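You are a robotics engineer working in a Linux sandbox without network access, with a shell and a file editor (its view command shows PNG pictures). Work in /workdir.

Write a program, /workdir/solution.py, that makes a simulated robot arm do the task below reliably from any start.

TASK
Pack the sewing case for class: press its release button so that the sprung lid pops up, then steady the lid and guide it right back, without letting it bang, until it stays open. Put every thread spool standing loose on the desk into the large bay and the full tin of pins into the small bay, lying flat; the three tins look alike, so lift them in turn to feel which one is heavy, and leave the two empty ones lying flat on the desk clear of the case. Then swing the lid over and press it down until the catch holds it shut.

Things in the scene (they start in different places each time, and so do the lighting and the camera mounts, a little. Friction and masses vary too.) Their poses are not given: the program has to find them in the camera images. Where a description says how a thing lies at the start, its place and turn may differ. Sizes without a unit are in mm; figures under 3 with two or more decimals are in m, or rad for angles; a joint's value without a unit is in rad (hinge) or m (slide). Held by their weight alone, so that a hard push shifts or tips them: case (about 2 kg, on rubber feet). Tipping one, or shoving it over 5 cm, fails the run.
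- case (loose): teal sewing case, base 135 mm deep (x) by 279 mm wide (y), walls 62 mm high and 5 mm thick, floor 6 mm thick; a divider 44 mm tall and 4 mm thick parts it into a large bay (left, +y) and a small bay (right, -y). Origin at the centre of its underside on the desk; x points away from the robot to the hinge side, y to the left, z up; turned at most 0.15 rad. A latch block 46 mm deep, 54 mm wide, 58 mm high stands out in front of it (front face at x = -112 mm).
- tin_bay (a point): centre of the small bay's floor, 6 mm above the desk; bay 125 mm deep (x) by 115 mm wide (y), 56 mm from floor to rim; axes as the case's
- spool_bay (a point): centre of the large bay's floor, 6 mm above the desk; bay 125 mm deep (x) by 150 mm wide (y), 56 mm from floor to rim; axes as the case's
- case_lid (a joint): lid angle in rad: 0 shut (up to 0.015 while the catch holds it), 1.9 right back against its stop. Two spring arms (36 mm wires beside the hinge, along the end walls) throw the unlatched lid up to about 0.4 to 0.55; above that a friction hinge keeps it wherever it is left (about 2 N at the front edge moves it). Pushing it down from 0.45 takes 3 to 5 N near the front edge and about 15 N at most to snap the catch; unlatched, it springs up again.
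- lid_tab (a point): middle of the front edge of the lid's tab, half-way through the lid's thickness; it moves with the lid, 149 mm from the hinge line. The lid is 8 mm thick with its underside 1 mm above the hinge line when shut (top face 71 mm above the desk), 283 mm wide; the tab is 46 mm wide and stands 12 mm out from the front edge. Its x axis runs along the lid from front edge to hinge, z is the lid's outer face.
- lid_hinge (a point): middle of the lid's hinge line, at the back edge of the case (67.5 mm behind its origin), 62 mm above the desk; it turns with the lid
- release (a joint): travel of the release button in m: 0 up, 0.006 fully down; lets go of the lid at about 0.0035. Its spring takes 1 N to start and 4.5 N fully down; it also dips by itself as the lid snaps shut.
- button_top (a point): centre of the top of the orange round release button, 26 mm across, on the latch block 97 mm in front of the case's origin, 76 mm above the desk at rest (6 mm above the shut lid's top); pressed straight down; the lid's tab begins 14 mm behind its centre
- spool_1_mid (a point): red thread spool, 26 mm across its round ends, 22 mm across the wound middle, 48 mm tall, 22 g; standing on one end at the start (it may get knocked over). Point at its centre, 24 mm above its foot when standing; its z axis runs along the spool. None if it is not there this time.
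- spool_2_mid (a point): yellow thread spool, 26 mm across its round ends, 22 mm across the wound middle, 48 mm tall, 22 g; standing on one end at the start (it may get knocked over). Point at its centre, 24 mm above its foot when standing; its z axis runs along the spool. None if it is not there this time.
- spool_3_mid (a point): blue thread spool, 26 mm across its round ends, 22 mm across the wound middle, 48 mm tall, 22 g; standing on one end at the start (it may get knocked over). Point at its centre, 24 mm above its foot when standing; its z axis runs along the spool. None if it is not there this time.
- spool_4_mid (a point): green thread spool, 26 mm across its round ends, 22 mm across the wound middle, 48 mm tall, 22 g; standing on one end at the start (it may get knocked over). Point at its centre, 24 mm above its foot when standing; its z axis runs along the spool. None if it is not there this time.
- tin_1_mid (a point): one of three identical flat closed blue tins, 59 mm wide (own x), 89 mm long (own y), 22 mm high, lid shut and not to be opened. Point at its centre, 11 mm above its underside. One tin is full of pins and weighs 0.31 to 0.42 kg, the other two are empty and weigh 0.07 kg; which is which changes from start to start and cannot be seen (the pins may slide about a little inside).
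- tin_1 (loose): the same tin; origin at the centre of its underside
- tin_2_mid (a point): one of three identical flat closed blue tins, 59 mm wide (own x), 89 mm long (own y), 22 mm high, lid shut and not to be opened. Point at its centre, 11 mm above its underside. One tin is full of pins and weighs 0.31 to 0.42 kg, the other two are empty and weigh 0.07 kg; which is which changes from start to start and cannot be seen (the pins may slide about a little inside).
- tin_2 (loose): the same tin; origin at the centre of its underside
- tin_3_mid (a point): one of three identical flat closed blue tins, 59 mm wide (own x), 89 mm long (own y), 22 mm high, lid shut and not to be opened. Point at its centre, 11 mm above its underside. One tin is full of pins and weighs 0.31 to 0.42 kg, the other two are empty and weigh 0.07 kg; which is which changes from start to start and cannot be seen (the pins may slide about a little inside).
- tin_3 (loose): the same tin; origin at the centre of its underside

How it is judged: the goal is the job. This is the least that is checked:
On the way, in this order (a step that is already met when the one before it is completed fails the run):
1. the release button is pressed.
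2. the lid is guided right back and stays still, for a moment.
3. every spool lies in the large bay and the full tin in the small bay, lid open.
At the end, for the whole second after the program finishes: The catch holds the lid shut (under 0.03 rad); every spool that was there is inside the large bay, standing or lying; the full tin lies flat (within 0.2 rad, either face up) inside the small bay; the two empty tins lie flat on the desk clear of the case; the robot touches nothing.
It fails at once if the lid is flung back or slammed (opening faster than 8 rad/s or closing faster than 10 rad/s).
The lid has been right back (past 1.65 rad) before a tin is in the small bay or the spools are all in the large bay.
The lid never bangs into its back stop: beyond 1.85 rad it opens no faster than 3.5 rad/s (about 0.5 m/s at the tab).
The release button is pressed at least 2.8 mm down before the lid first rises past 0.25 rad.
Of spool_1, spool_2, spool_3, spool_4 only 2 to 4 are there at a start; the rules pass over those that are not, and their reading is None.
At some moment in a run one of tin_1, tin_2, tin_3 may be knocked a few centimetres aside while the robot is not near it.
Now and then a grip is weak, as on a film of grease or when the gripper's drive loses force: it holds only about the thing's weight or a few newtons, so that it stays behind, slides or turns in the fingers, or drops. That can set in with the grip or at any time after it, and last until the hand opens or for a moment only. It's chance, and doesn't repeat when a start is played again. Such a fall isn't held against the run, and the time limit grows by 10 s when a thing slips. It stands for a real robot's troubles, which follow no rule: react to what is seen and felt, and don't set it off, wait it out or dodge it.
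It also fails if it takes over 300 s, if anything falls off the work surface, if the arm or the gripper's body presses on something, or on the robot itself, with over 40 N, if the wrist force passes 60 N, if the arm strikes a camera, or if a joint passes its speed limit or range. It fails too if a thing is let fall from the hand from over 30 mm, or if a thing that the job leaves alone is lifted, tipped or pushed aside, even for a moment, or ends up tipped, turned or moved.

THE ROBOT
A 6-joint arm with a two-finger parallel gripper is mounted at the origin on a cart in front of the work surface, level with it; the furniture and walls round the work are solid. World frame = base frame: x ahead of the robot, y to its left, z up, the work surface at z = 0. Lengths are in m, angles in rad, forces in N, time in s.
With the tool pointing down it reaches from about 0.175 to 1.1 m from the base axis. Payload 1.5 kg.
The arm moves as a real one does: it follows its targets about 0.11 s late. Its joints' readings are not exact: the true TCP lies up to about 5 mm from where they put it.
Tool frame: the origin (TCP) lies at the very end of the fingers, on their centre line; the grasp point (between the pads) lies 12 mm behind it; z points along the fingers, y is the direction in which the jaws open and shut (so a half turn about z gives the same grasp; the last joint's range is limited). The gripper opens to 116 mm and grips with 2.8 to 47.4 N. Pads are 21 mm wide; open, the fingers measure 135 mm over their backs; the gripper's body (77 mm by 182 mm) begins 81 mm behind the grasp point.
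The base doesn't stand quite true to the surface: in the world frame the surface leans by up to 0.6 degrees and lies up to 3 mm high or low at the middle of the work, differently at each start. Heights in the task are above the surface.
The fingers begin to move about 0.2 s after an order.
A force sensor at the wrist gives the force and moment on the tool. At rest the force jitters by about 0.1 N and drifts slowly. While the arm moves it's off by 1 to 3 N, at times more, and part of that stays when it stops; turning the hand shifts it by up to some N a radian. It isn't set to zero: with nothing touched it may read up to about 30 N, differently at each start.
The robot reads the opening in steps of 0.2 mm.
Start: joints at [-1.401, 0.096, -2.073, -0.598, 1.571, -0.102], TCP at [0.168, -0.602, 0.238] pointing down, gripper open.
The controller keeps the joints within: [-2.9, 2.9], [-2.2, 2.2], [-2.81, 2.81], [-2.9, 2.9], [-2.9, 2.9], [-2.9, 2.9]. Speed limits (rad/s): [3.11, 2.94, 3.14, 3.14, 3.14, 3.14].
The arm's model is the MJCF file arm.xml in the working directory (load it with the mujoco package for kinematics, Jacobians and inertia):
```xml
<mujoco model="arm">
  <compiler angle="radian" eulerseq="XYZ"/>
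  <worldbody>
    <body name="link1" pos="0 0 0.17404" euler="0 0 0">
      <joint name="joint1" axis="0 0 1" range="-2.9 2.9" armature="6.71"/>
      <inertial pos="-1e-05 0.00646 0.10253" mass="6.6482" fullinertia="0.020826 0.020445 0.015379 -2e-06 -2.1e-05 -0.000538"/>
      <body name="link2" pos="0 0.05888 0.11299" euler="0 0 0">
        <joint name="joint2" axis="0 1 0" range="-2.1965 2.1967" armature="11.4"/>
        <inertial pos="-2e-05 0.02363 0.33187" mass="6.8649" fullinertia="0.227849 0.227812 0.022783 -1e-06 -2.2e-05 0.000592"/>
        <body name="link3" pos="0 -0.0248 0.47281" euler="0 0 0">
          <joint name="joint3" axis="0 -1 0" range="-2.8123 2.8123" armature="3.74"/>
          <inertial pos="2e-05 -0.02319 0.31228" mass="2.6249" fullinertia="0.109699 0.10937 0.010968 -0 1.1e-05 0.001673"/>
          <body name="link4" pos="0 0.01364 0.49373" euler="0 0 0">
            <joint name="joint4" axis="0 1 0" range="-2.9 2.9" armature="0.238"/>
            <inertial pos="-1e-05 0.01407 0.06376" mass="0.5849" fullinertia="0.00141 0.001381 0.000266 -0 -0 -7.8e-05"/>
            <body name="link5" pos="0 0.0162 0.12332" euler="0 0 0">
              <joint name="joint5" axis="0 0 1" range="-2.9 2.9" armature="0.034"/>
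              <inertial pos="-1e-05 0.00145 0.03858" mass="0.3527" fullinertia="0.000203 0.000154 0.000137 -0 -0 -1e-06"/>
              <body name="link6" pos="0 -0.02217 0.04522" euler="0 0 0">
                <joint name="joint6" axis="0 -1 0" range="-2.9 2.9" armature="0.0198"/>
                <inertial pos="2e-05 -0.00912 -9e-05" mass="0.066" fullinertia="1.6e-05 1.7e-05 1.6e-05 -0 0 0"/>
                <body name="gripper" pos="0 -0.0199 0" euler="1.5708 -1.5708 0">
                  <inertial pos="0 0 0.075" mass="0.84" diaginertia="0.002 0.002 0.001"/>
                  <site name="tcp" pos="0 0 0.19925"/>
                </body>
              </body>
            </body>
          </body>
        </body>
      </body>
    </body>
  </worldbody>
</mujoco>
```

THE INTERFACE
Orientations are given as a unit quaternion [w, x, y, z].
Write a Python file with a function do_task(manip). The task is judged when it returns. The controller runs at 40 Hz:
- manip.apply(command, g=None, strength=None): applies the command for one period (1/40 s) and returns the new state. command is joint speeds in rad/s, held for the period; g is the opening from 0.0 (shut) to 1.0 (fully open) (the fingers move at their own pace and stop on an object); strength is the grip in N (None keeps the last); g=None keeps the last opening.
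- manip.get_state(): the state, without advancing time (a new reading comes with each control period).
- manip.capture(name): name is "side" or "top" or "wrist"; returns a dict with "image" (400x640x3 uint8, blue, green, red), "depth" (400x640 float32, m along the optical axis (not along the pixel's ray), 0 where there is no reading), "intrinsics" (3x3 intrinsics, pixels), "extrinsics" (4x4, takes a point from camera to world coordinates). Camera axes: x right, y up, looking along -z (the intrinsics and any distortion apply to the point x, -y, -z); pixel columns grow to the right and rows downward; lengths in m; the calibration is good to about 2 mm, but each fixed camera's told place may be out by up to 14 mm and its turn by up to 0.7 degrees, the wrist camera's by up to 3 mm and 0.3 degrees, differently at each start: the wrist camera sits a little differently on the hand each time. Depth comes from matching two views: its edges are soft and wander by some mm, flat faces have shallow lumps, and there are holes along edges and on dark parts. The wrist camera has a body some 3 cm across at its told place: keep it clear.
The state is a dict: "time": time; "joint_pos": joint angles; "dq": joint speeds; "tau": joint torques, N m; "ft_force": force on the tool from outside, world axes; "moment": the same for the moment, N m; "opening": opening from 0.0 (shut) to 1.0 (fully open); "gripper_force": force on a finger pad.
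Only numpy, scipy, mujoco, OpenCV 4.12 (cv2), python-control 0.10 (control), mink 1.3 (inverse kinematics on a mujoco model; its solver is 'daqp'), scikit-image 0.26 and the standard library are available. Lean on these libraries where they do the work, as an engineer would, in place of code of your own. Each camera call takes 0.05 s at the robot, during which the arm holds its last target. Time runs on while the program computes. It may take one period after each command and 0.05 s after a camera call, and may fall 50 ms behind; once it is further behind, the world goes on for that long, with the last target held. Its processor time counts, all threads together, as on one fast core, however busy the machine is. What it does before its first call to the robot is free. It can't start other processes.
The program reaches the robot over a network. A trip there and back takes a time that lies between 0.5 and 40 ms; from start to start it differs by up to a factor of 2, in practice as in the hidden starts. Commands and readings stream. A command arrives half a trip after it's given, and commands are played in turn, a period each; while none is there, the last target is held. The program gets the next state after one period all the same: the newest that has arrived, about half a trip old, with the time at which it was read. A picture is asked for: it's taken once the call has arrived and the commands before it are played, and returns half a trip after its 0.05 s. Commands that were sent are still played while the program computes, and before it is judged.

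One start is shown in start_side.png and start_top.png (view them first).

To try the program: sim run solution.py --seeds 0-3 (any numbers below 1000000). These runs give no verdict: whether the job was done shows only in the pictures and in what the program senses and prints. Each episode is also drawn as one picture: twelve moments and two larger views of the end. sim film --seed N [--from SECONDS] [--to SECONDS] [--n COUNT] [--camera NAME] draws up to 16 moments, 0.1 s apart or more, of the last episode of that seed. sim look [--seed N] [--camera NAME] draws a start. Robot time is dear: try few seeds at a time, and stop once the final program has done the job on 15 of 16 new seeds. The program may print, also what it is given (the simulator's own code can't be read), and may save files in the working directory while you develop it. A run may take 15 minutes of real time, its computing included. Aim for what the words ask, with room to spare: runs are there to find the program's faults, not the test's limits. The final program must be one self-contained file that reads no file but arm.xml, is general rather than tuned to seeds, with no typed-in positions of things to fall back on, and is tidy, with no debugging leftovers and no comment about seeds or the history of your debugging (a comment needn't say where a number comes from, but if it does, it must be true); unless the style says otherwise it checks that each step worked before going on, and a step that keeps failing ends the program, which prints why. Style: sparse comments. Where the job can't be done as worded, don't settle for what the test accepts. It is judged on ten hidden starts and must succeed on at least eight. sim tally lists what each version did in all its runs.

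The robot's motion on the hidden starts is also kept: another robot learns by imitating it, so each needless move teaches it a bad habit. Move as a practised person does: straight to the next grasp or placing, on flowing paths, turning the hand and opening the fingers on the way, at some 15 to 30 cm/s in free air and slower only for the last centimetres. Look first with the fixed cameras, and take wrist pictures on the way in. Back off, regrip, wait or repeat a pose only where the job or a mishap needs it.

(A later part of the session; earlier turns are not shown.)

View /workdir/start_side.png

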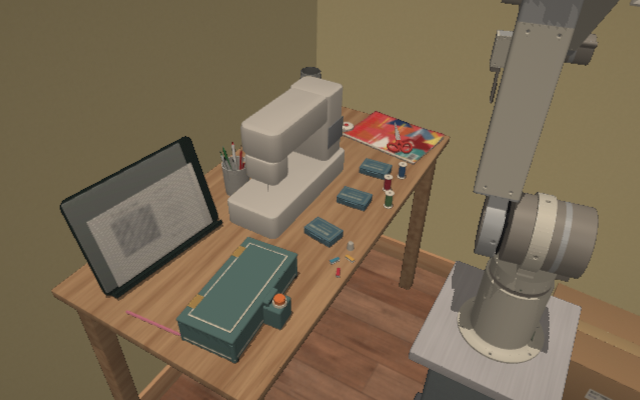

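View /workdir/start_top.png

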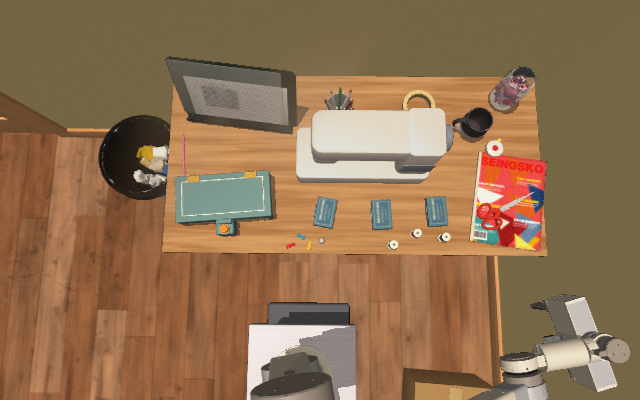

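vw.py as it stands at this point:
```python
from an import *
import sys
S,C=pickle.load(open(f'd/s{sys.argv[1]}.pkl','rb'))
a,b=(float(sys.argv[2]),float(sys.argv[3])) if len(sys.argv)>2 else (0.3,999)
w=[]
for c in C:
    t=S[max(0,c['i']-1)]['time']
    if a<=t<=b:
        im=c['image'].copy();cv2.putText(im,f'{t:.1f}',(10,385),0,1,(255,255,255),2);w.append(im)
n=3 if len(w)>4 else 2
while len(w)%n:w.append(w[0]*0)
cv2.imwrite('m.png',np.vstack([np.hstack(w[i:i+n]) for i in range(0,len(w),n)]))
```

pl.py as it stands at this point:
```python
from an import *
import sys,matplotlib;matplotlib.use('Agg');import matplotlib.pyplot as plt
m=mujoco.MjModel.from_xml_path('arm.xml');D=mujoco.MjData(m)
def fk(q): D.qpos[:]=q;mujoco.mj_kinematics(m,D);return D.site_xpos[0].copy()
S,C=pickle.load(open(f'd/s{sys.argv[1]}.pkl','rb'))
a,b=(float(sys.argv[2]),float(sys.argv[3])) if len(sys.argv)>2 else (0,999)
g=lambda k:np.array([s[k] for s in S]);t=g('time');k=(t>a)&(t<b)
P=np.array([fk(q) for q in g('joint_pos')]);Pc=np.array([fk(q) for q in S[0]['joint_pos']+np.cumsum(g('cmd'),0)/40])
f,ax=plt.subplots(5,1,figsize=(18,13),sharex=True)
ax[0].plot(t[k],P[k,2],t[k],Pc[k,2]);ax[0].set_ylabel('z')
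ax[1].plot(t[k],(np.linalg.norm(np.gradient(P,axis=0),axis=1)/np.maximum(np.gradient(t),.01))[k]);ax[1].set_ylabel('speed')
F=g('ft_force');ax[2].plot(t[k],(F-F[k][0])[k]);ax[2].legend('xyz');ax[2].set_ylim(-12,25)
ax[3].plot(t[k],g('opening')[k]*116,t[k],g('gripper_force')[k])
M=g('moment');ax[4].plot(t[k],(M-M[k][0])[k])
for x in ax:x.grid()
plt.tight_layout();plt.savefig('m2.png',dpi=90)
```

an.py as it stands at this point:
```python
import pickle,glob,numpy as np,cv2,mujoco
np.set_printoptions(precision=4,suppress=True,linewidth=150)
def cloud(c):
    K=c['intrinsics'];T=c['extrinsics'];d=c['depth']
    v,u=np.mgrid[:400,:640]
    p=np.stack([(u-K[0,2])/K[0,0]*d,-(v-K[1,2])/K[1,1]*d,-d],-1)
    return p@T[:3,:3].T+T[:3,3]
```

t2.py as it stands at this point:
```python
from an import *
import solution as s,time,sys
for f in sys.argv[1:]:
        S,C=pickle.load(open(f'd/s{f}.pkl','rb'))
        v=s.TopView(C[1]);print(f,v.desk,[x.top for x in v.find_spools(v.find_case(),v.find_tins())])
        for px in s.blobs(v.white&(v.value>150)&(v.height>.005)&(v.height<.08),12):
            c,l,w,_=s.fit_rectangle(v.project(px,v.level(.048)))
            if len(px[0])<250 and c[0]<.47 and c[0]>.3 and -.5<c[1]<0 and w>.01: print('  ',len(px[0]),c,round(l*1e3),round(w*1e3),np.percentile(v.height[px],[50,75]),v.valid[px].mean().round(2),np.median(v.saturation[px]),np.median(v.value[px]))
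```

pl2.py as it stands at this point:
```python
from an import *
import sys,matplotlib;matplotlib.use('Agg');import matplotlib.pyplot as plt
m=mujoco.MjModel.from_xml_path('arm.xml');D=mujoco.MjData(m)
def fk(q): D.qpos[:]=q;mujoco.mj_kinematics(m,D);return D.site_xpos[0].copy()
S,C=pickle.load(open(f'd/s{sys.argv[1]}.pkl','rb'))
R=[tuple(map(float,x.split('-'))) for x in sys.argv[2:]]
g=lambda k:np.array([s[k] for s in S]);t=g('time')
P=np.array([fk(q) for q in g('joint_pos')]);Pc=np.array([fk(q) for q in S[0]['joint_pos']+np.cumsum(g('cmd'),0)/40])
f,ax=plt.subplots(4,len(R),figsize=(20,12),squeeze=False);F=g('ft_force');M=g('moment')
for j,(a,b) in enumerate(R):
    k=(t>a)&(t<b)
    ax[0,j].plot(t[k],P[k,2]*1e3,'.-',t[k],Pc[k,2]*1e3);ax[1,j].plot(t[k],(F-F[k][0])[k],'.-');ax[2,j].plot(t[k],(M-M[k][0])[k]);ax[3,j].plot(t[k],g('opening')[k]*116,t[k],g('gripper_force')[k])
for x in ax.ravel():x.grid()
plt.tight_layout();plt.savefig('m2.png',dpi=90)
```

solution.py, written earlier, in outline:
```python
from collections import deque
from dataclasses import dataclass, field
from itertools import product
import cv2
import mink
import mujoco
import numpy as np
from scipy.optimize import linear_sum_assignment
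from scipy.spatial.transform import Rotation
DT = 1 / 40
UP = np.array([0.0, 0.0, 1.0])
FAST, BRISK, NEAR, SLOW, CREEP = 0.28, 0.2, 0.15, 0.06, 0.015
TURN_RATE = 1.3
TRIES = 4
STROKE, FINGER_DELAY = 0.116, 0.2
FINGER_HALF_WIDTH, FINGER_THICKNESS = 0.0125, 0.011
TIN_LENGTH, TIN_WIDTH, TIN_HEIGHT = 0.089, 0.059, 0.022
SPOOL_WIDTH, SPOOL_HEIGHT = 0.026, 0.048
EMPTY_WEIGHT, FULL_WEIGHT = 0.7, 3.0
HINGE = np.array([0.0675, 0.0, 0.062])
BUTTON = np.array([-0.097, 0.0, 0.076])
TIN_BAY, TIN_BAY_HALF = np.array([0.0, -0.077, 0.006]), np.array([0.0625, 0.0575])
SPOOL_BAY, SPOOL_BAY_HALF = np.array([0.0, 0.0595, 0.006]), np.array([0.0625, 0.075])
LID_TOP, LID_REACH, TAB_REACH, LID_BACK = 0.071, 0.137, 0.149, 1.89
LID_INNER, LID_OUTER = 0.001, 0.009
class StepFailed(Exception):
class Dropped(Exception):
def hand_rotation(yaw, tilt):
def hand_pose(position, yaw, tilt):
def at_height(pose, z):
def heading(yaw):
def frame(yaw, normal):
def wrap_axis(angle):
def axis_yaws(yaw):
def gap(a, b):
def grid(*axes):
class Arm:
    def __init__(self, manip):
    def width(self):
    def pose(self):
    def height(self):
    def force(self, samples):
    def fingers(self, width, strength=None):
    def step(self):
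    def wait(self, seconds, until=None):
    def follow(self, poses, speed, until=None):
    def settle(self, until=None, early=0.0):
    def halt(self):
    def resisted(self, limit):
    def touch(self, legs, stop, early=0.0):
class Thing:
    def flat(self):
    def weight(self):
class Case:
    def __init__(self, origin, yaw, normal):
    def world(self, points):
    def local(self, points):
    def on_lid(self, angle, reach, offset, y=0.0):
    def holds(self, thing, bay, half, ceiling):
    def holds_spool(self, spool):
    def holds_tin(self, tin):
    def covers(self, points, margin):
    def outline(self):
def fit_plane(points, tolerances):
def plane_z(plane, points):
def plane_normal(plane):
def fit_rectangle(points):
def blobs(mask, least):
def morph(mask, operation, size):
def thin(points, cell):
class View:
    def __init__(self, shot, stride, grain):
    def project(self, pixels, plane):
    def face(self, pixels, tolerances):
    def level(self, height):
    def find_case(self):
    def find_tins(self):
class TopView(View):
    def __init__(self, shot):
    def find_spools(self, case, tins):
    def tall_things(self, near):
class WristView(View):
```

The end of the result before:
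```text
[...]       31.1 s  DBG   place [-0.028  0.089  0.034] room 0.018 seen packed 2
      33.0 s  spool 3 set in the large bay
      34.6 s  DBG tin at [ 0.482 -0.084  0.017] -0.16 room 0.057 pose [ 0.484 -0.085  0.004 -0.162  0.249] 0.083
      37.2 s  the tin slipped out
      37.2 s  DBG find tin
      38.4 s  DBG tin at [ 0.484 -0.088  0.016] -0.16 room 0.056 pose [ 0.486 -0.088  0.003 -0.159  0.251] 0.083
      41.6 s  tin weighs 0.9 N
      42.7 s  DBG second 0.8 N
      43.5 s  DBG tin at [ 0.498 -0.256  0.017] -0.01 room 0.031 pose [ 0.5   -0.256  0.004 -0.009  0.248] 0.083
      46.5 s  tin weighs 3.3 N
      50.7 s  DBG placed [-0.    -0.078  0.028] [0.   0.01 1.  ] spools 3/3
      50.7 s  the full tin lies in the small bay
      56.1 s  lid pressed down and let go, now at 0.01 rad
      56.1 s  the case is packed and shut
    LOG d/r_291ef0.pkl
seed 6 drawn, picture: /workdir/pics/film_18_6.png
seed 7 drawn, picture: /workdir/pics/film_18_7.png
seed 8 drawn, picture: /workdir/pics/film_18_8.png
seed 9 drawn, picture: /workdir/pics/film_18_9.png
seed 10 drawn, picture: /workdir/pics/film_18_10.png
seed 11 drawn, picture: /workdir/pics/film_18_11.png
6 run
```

```bash
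cd /workdir; python vw.py 10 0.3 62; python pl.py 10
```

View /workdir/m.png

View /workdir/m2.png

View /workdir/pics/film_18_10.png

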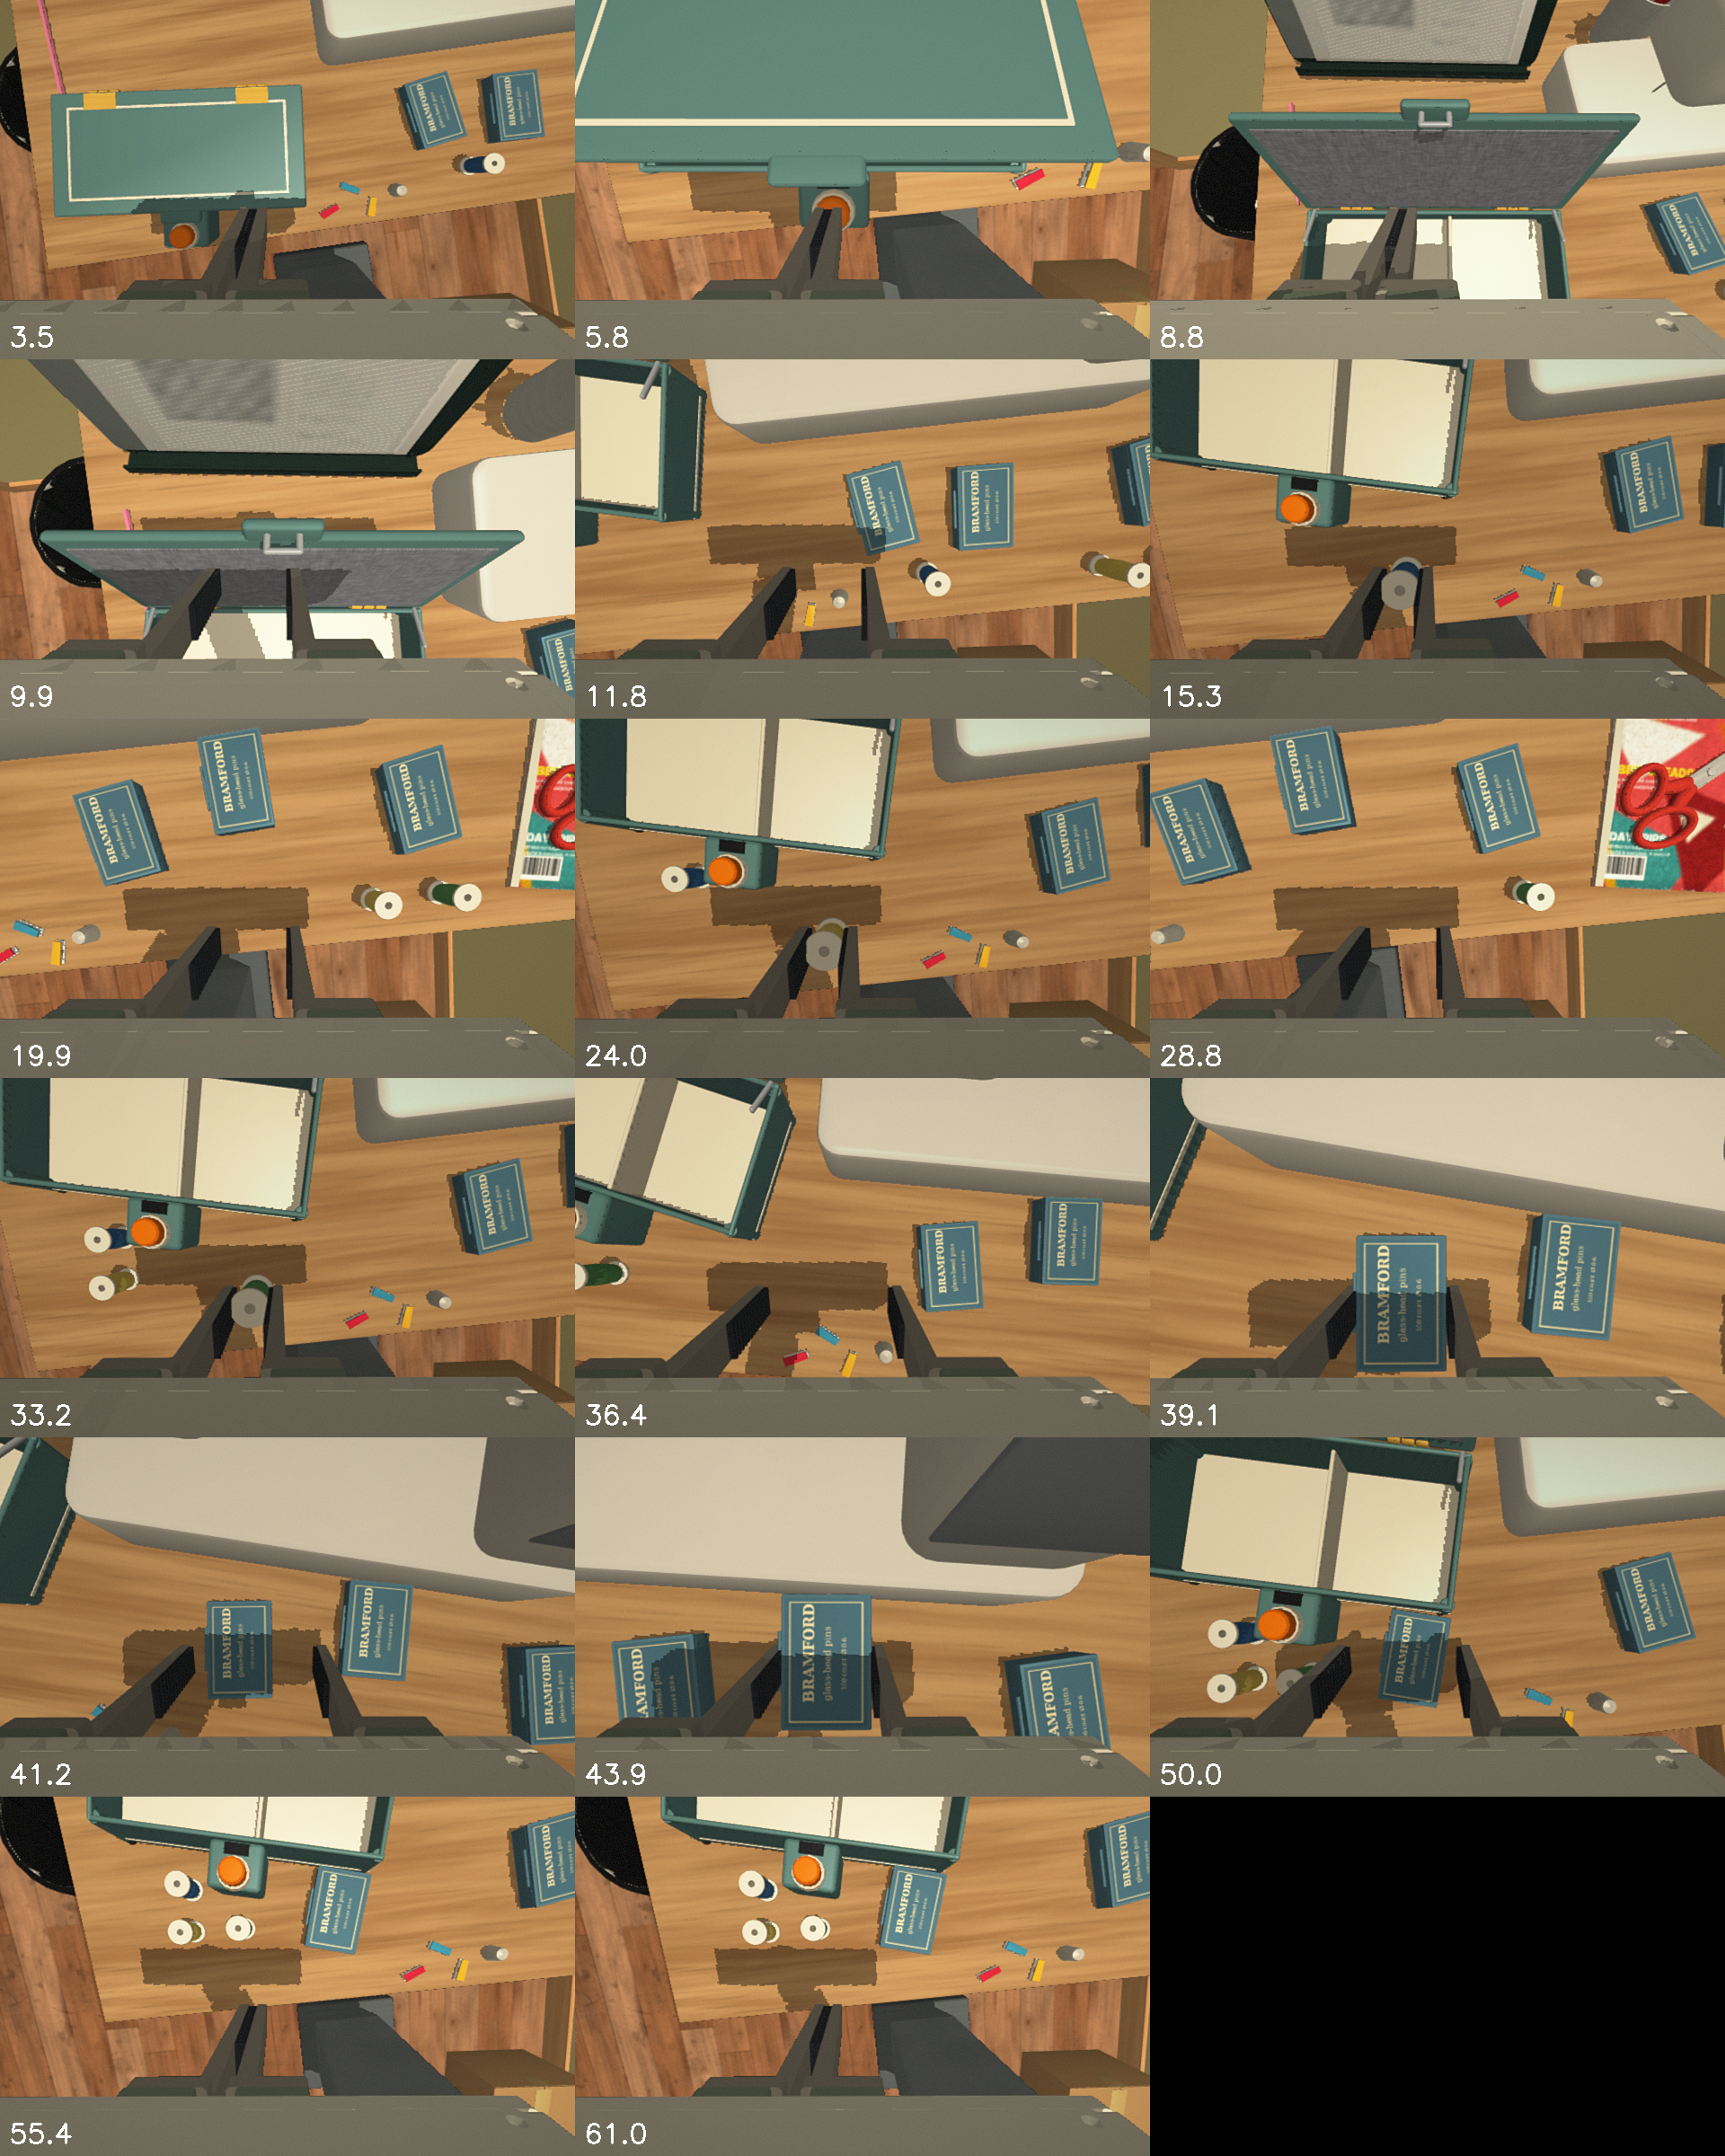

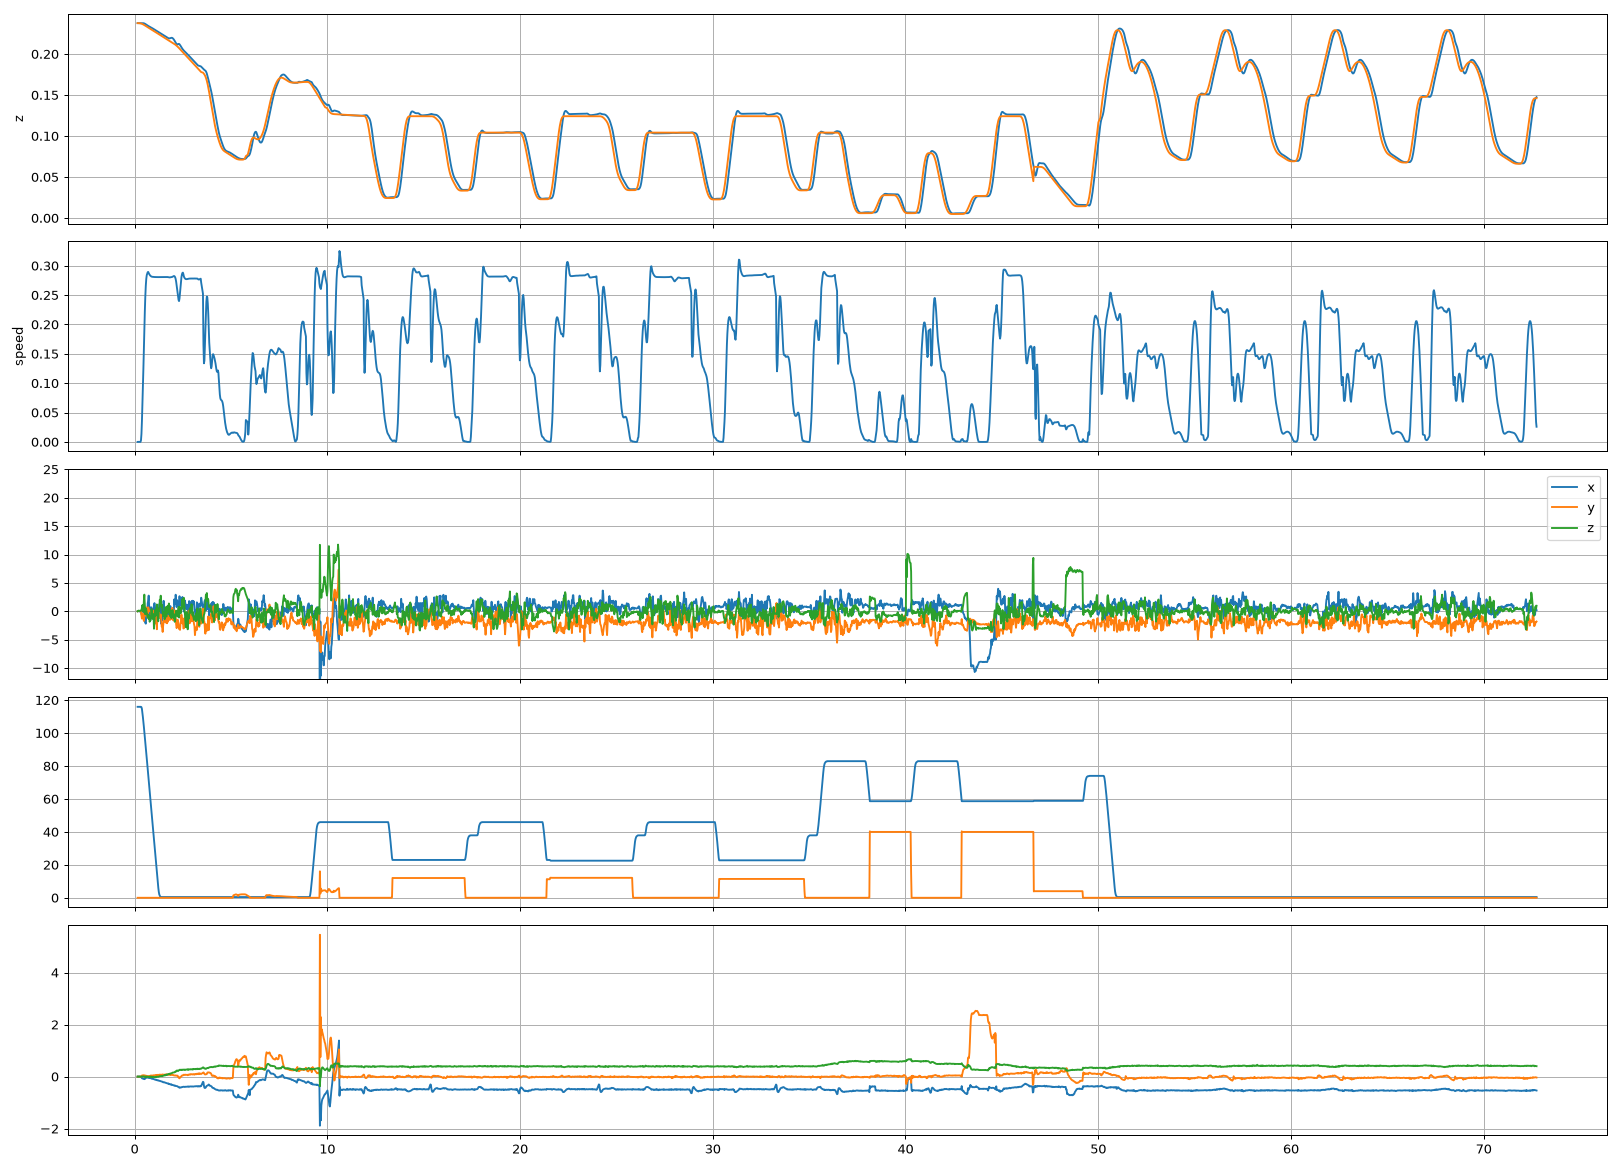

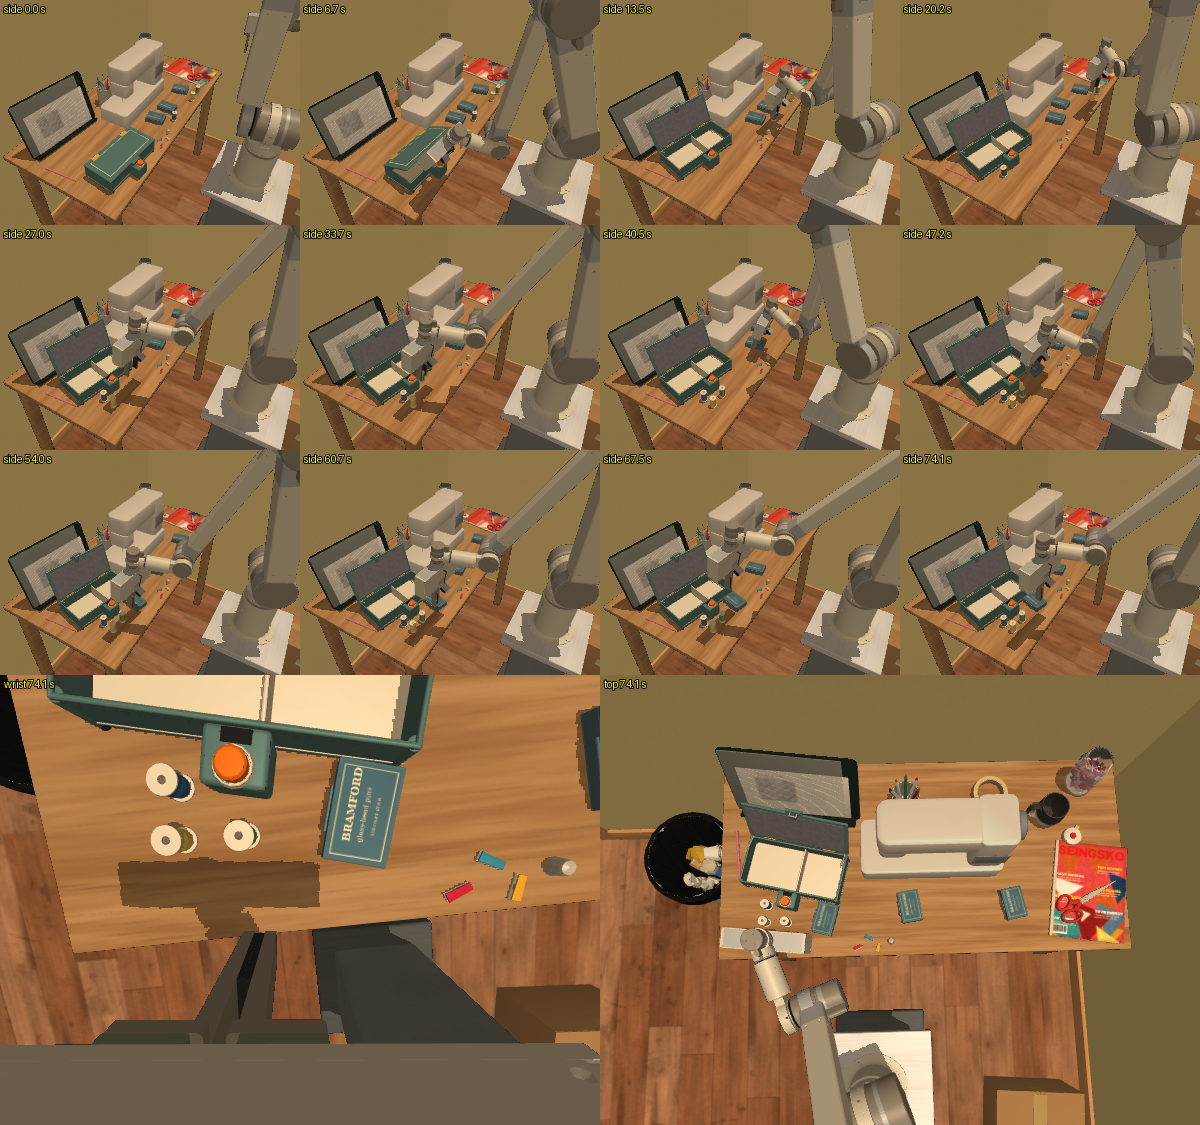

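```bash
cd /workdir; cat > t2.py <<'E'
from an import *
import solution as s,time,sys
shots=[(f,pickle.load(open(f,'rb'))[1][1]) for f in sorted(glob.glob('d/s*.pkl'))]
for f,c in shots:
    v=s.TopView(c);k=v.find_case();T=v.find_tins();o=[]
    for x in v.find_spools(k,T):
        d=np.linalg.norm(v.points[...,:2]-x.top[:2],axis=2);r=(d>.025)&(d<.045)&v.valid&(v.height>-.03)
        o.append((*x.top[:2].round(2).tolist(),round(float(np.median(v.height[r])),3)))
    print(f,k.origin[:2].round(2),o)
E
python t2.py; python pl2.py 11 35.8-38.5 39-43;python vw.py 11 34 42
```

View /workdir/m2.png

```text
d/s1.pkl [0.48 0.21] [(0.43, -0.14, -0.002), (0.42, -0.44, -0.0), (0.4, -0.23, -0.002)]
d/s10.pkl [0.48 0.21] [(0.79, 0.24, 0.077), (0.42, -0.15, -0.0), (0.4, -0.43, -0.002), (0.4, -0.35, -0.001)]
d/s11.pkl [0.49 0.21] [(0.4, -0.27, 0.001), (0.38, -0.19, -0.0), (0.37, -0.46, -0.001)]
d/s2.pkl [0.52 0.21] [(0.45, -0.13, -0.001), (0.44, -0.29, -0.002), (0.42, -0.17, -0.003)]
d/s3.pkl [0.53 0.18] [(0.46, -0.46, -0.002), (0.39, -0.32, 0.001)]
d/s4.pkl [0.48 0.26] [(0.42, -0.14, -0.0), (0.4, -0.3, -0.001), (0.39, -0.21, -0.001), (0.38, -0.39, 0.0)]
d/s5.pkl [0.57 0.21] [(0.43, -0.3, 0.003), (0.42, -0.25, 0.002), (0.4, -0.17, -0.0)]
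d/s6.pkl [0.48 0.26] [(0.43, -0.13, 0.001), (0.44, -0.42, -0.001), (0.42, -0.36, -0.0), (0.4, -0.21, -0.0)]
d/s7.pkl [0.49 0.26] [(0.4, -0.2, -0.001), (0.4, -0.41, -0.0), (0.4, -0.25, -0.0)]
d/s8.pkl [0.49 0.23] [(0.43, -0.12, -0.001), (0.42, -0.26, -0.0), (0.39, -0.41, 0.003)]
d/s9.pkl [0.52 0.27] [(0.46, -0.43, 0.001), (0.45, -0.26, -0.0), (0.42, -0.14, -0.001), (0.42, -0.35, -0.001)]
```

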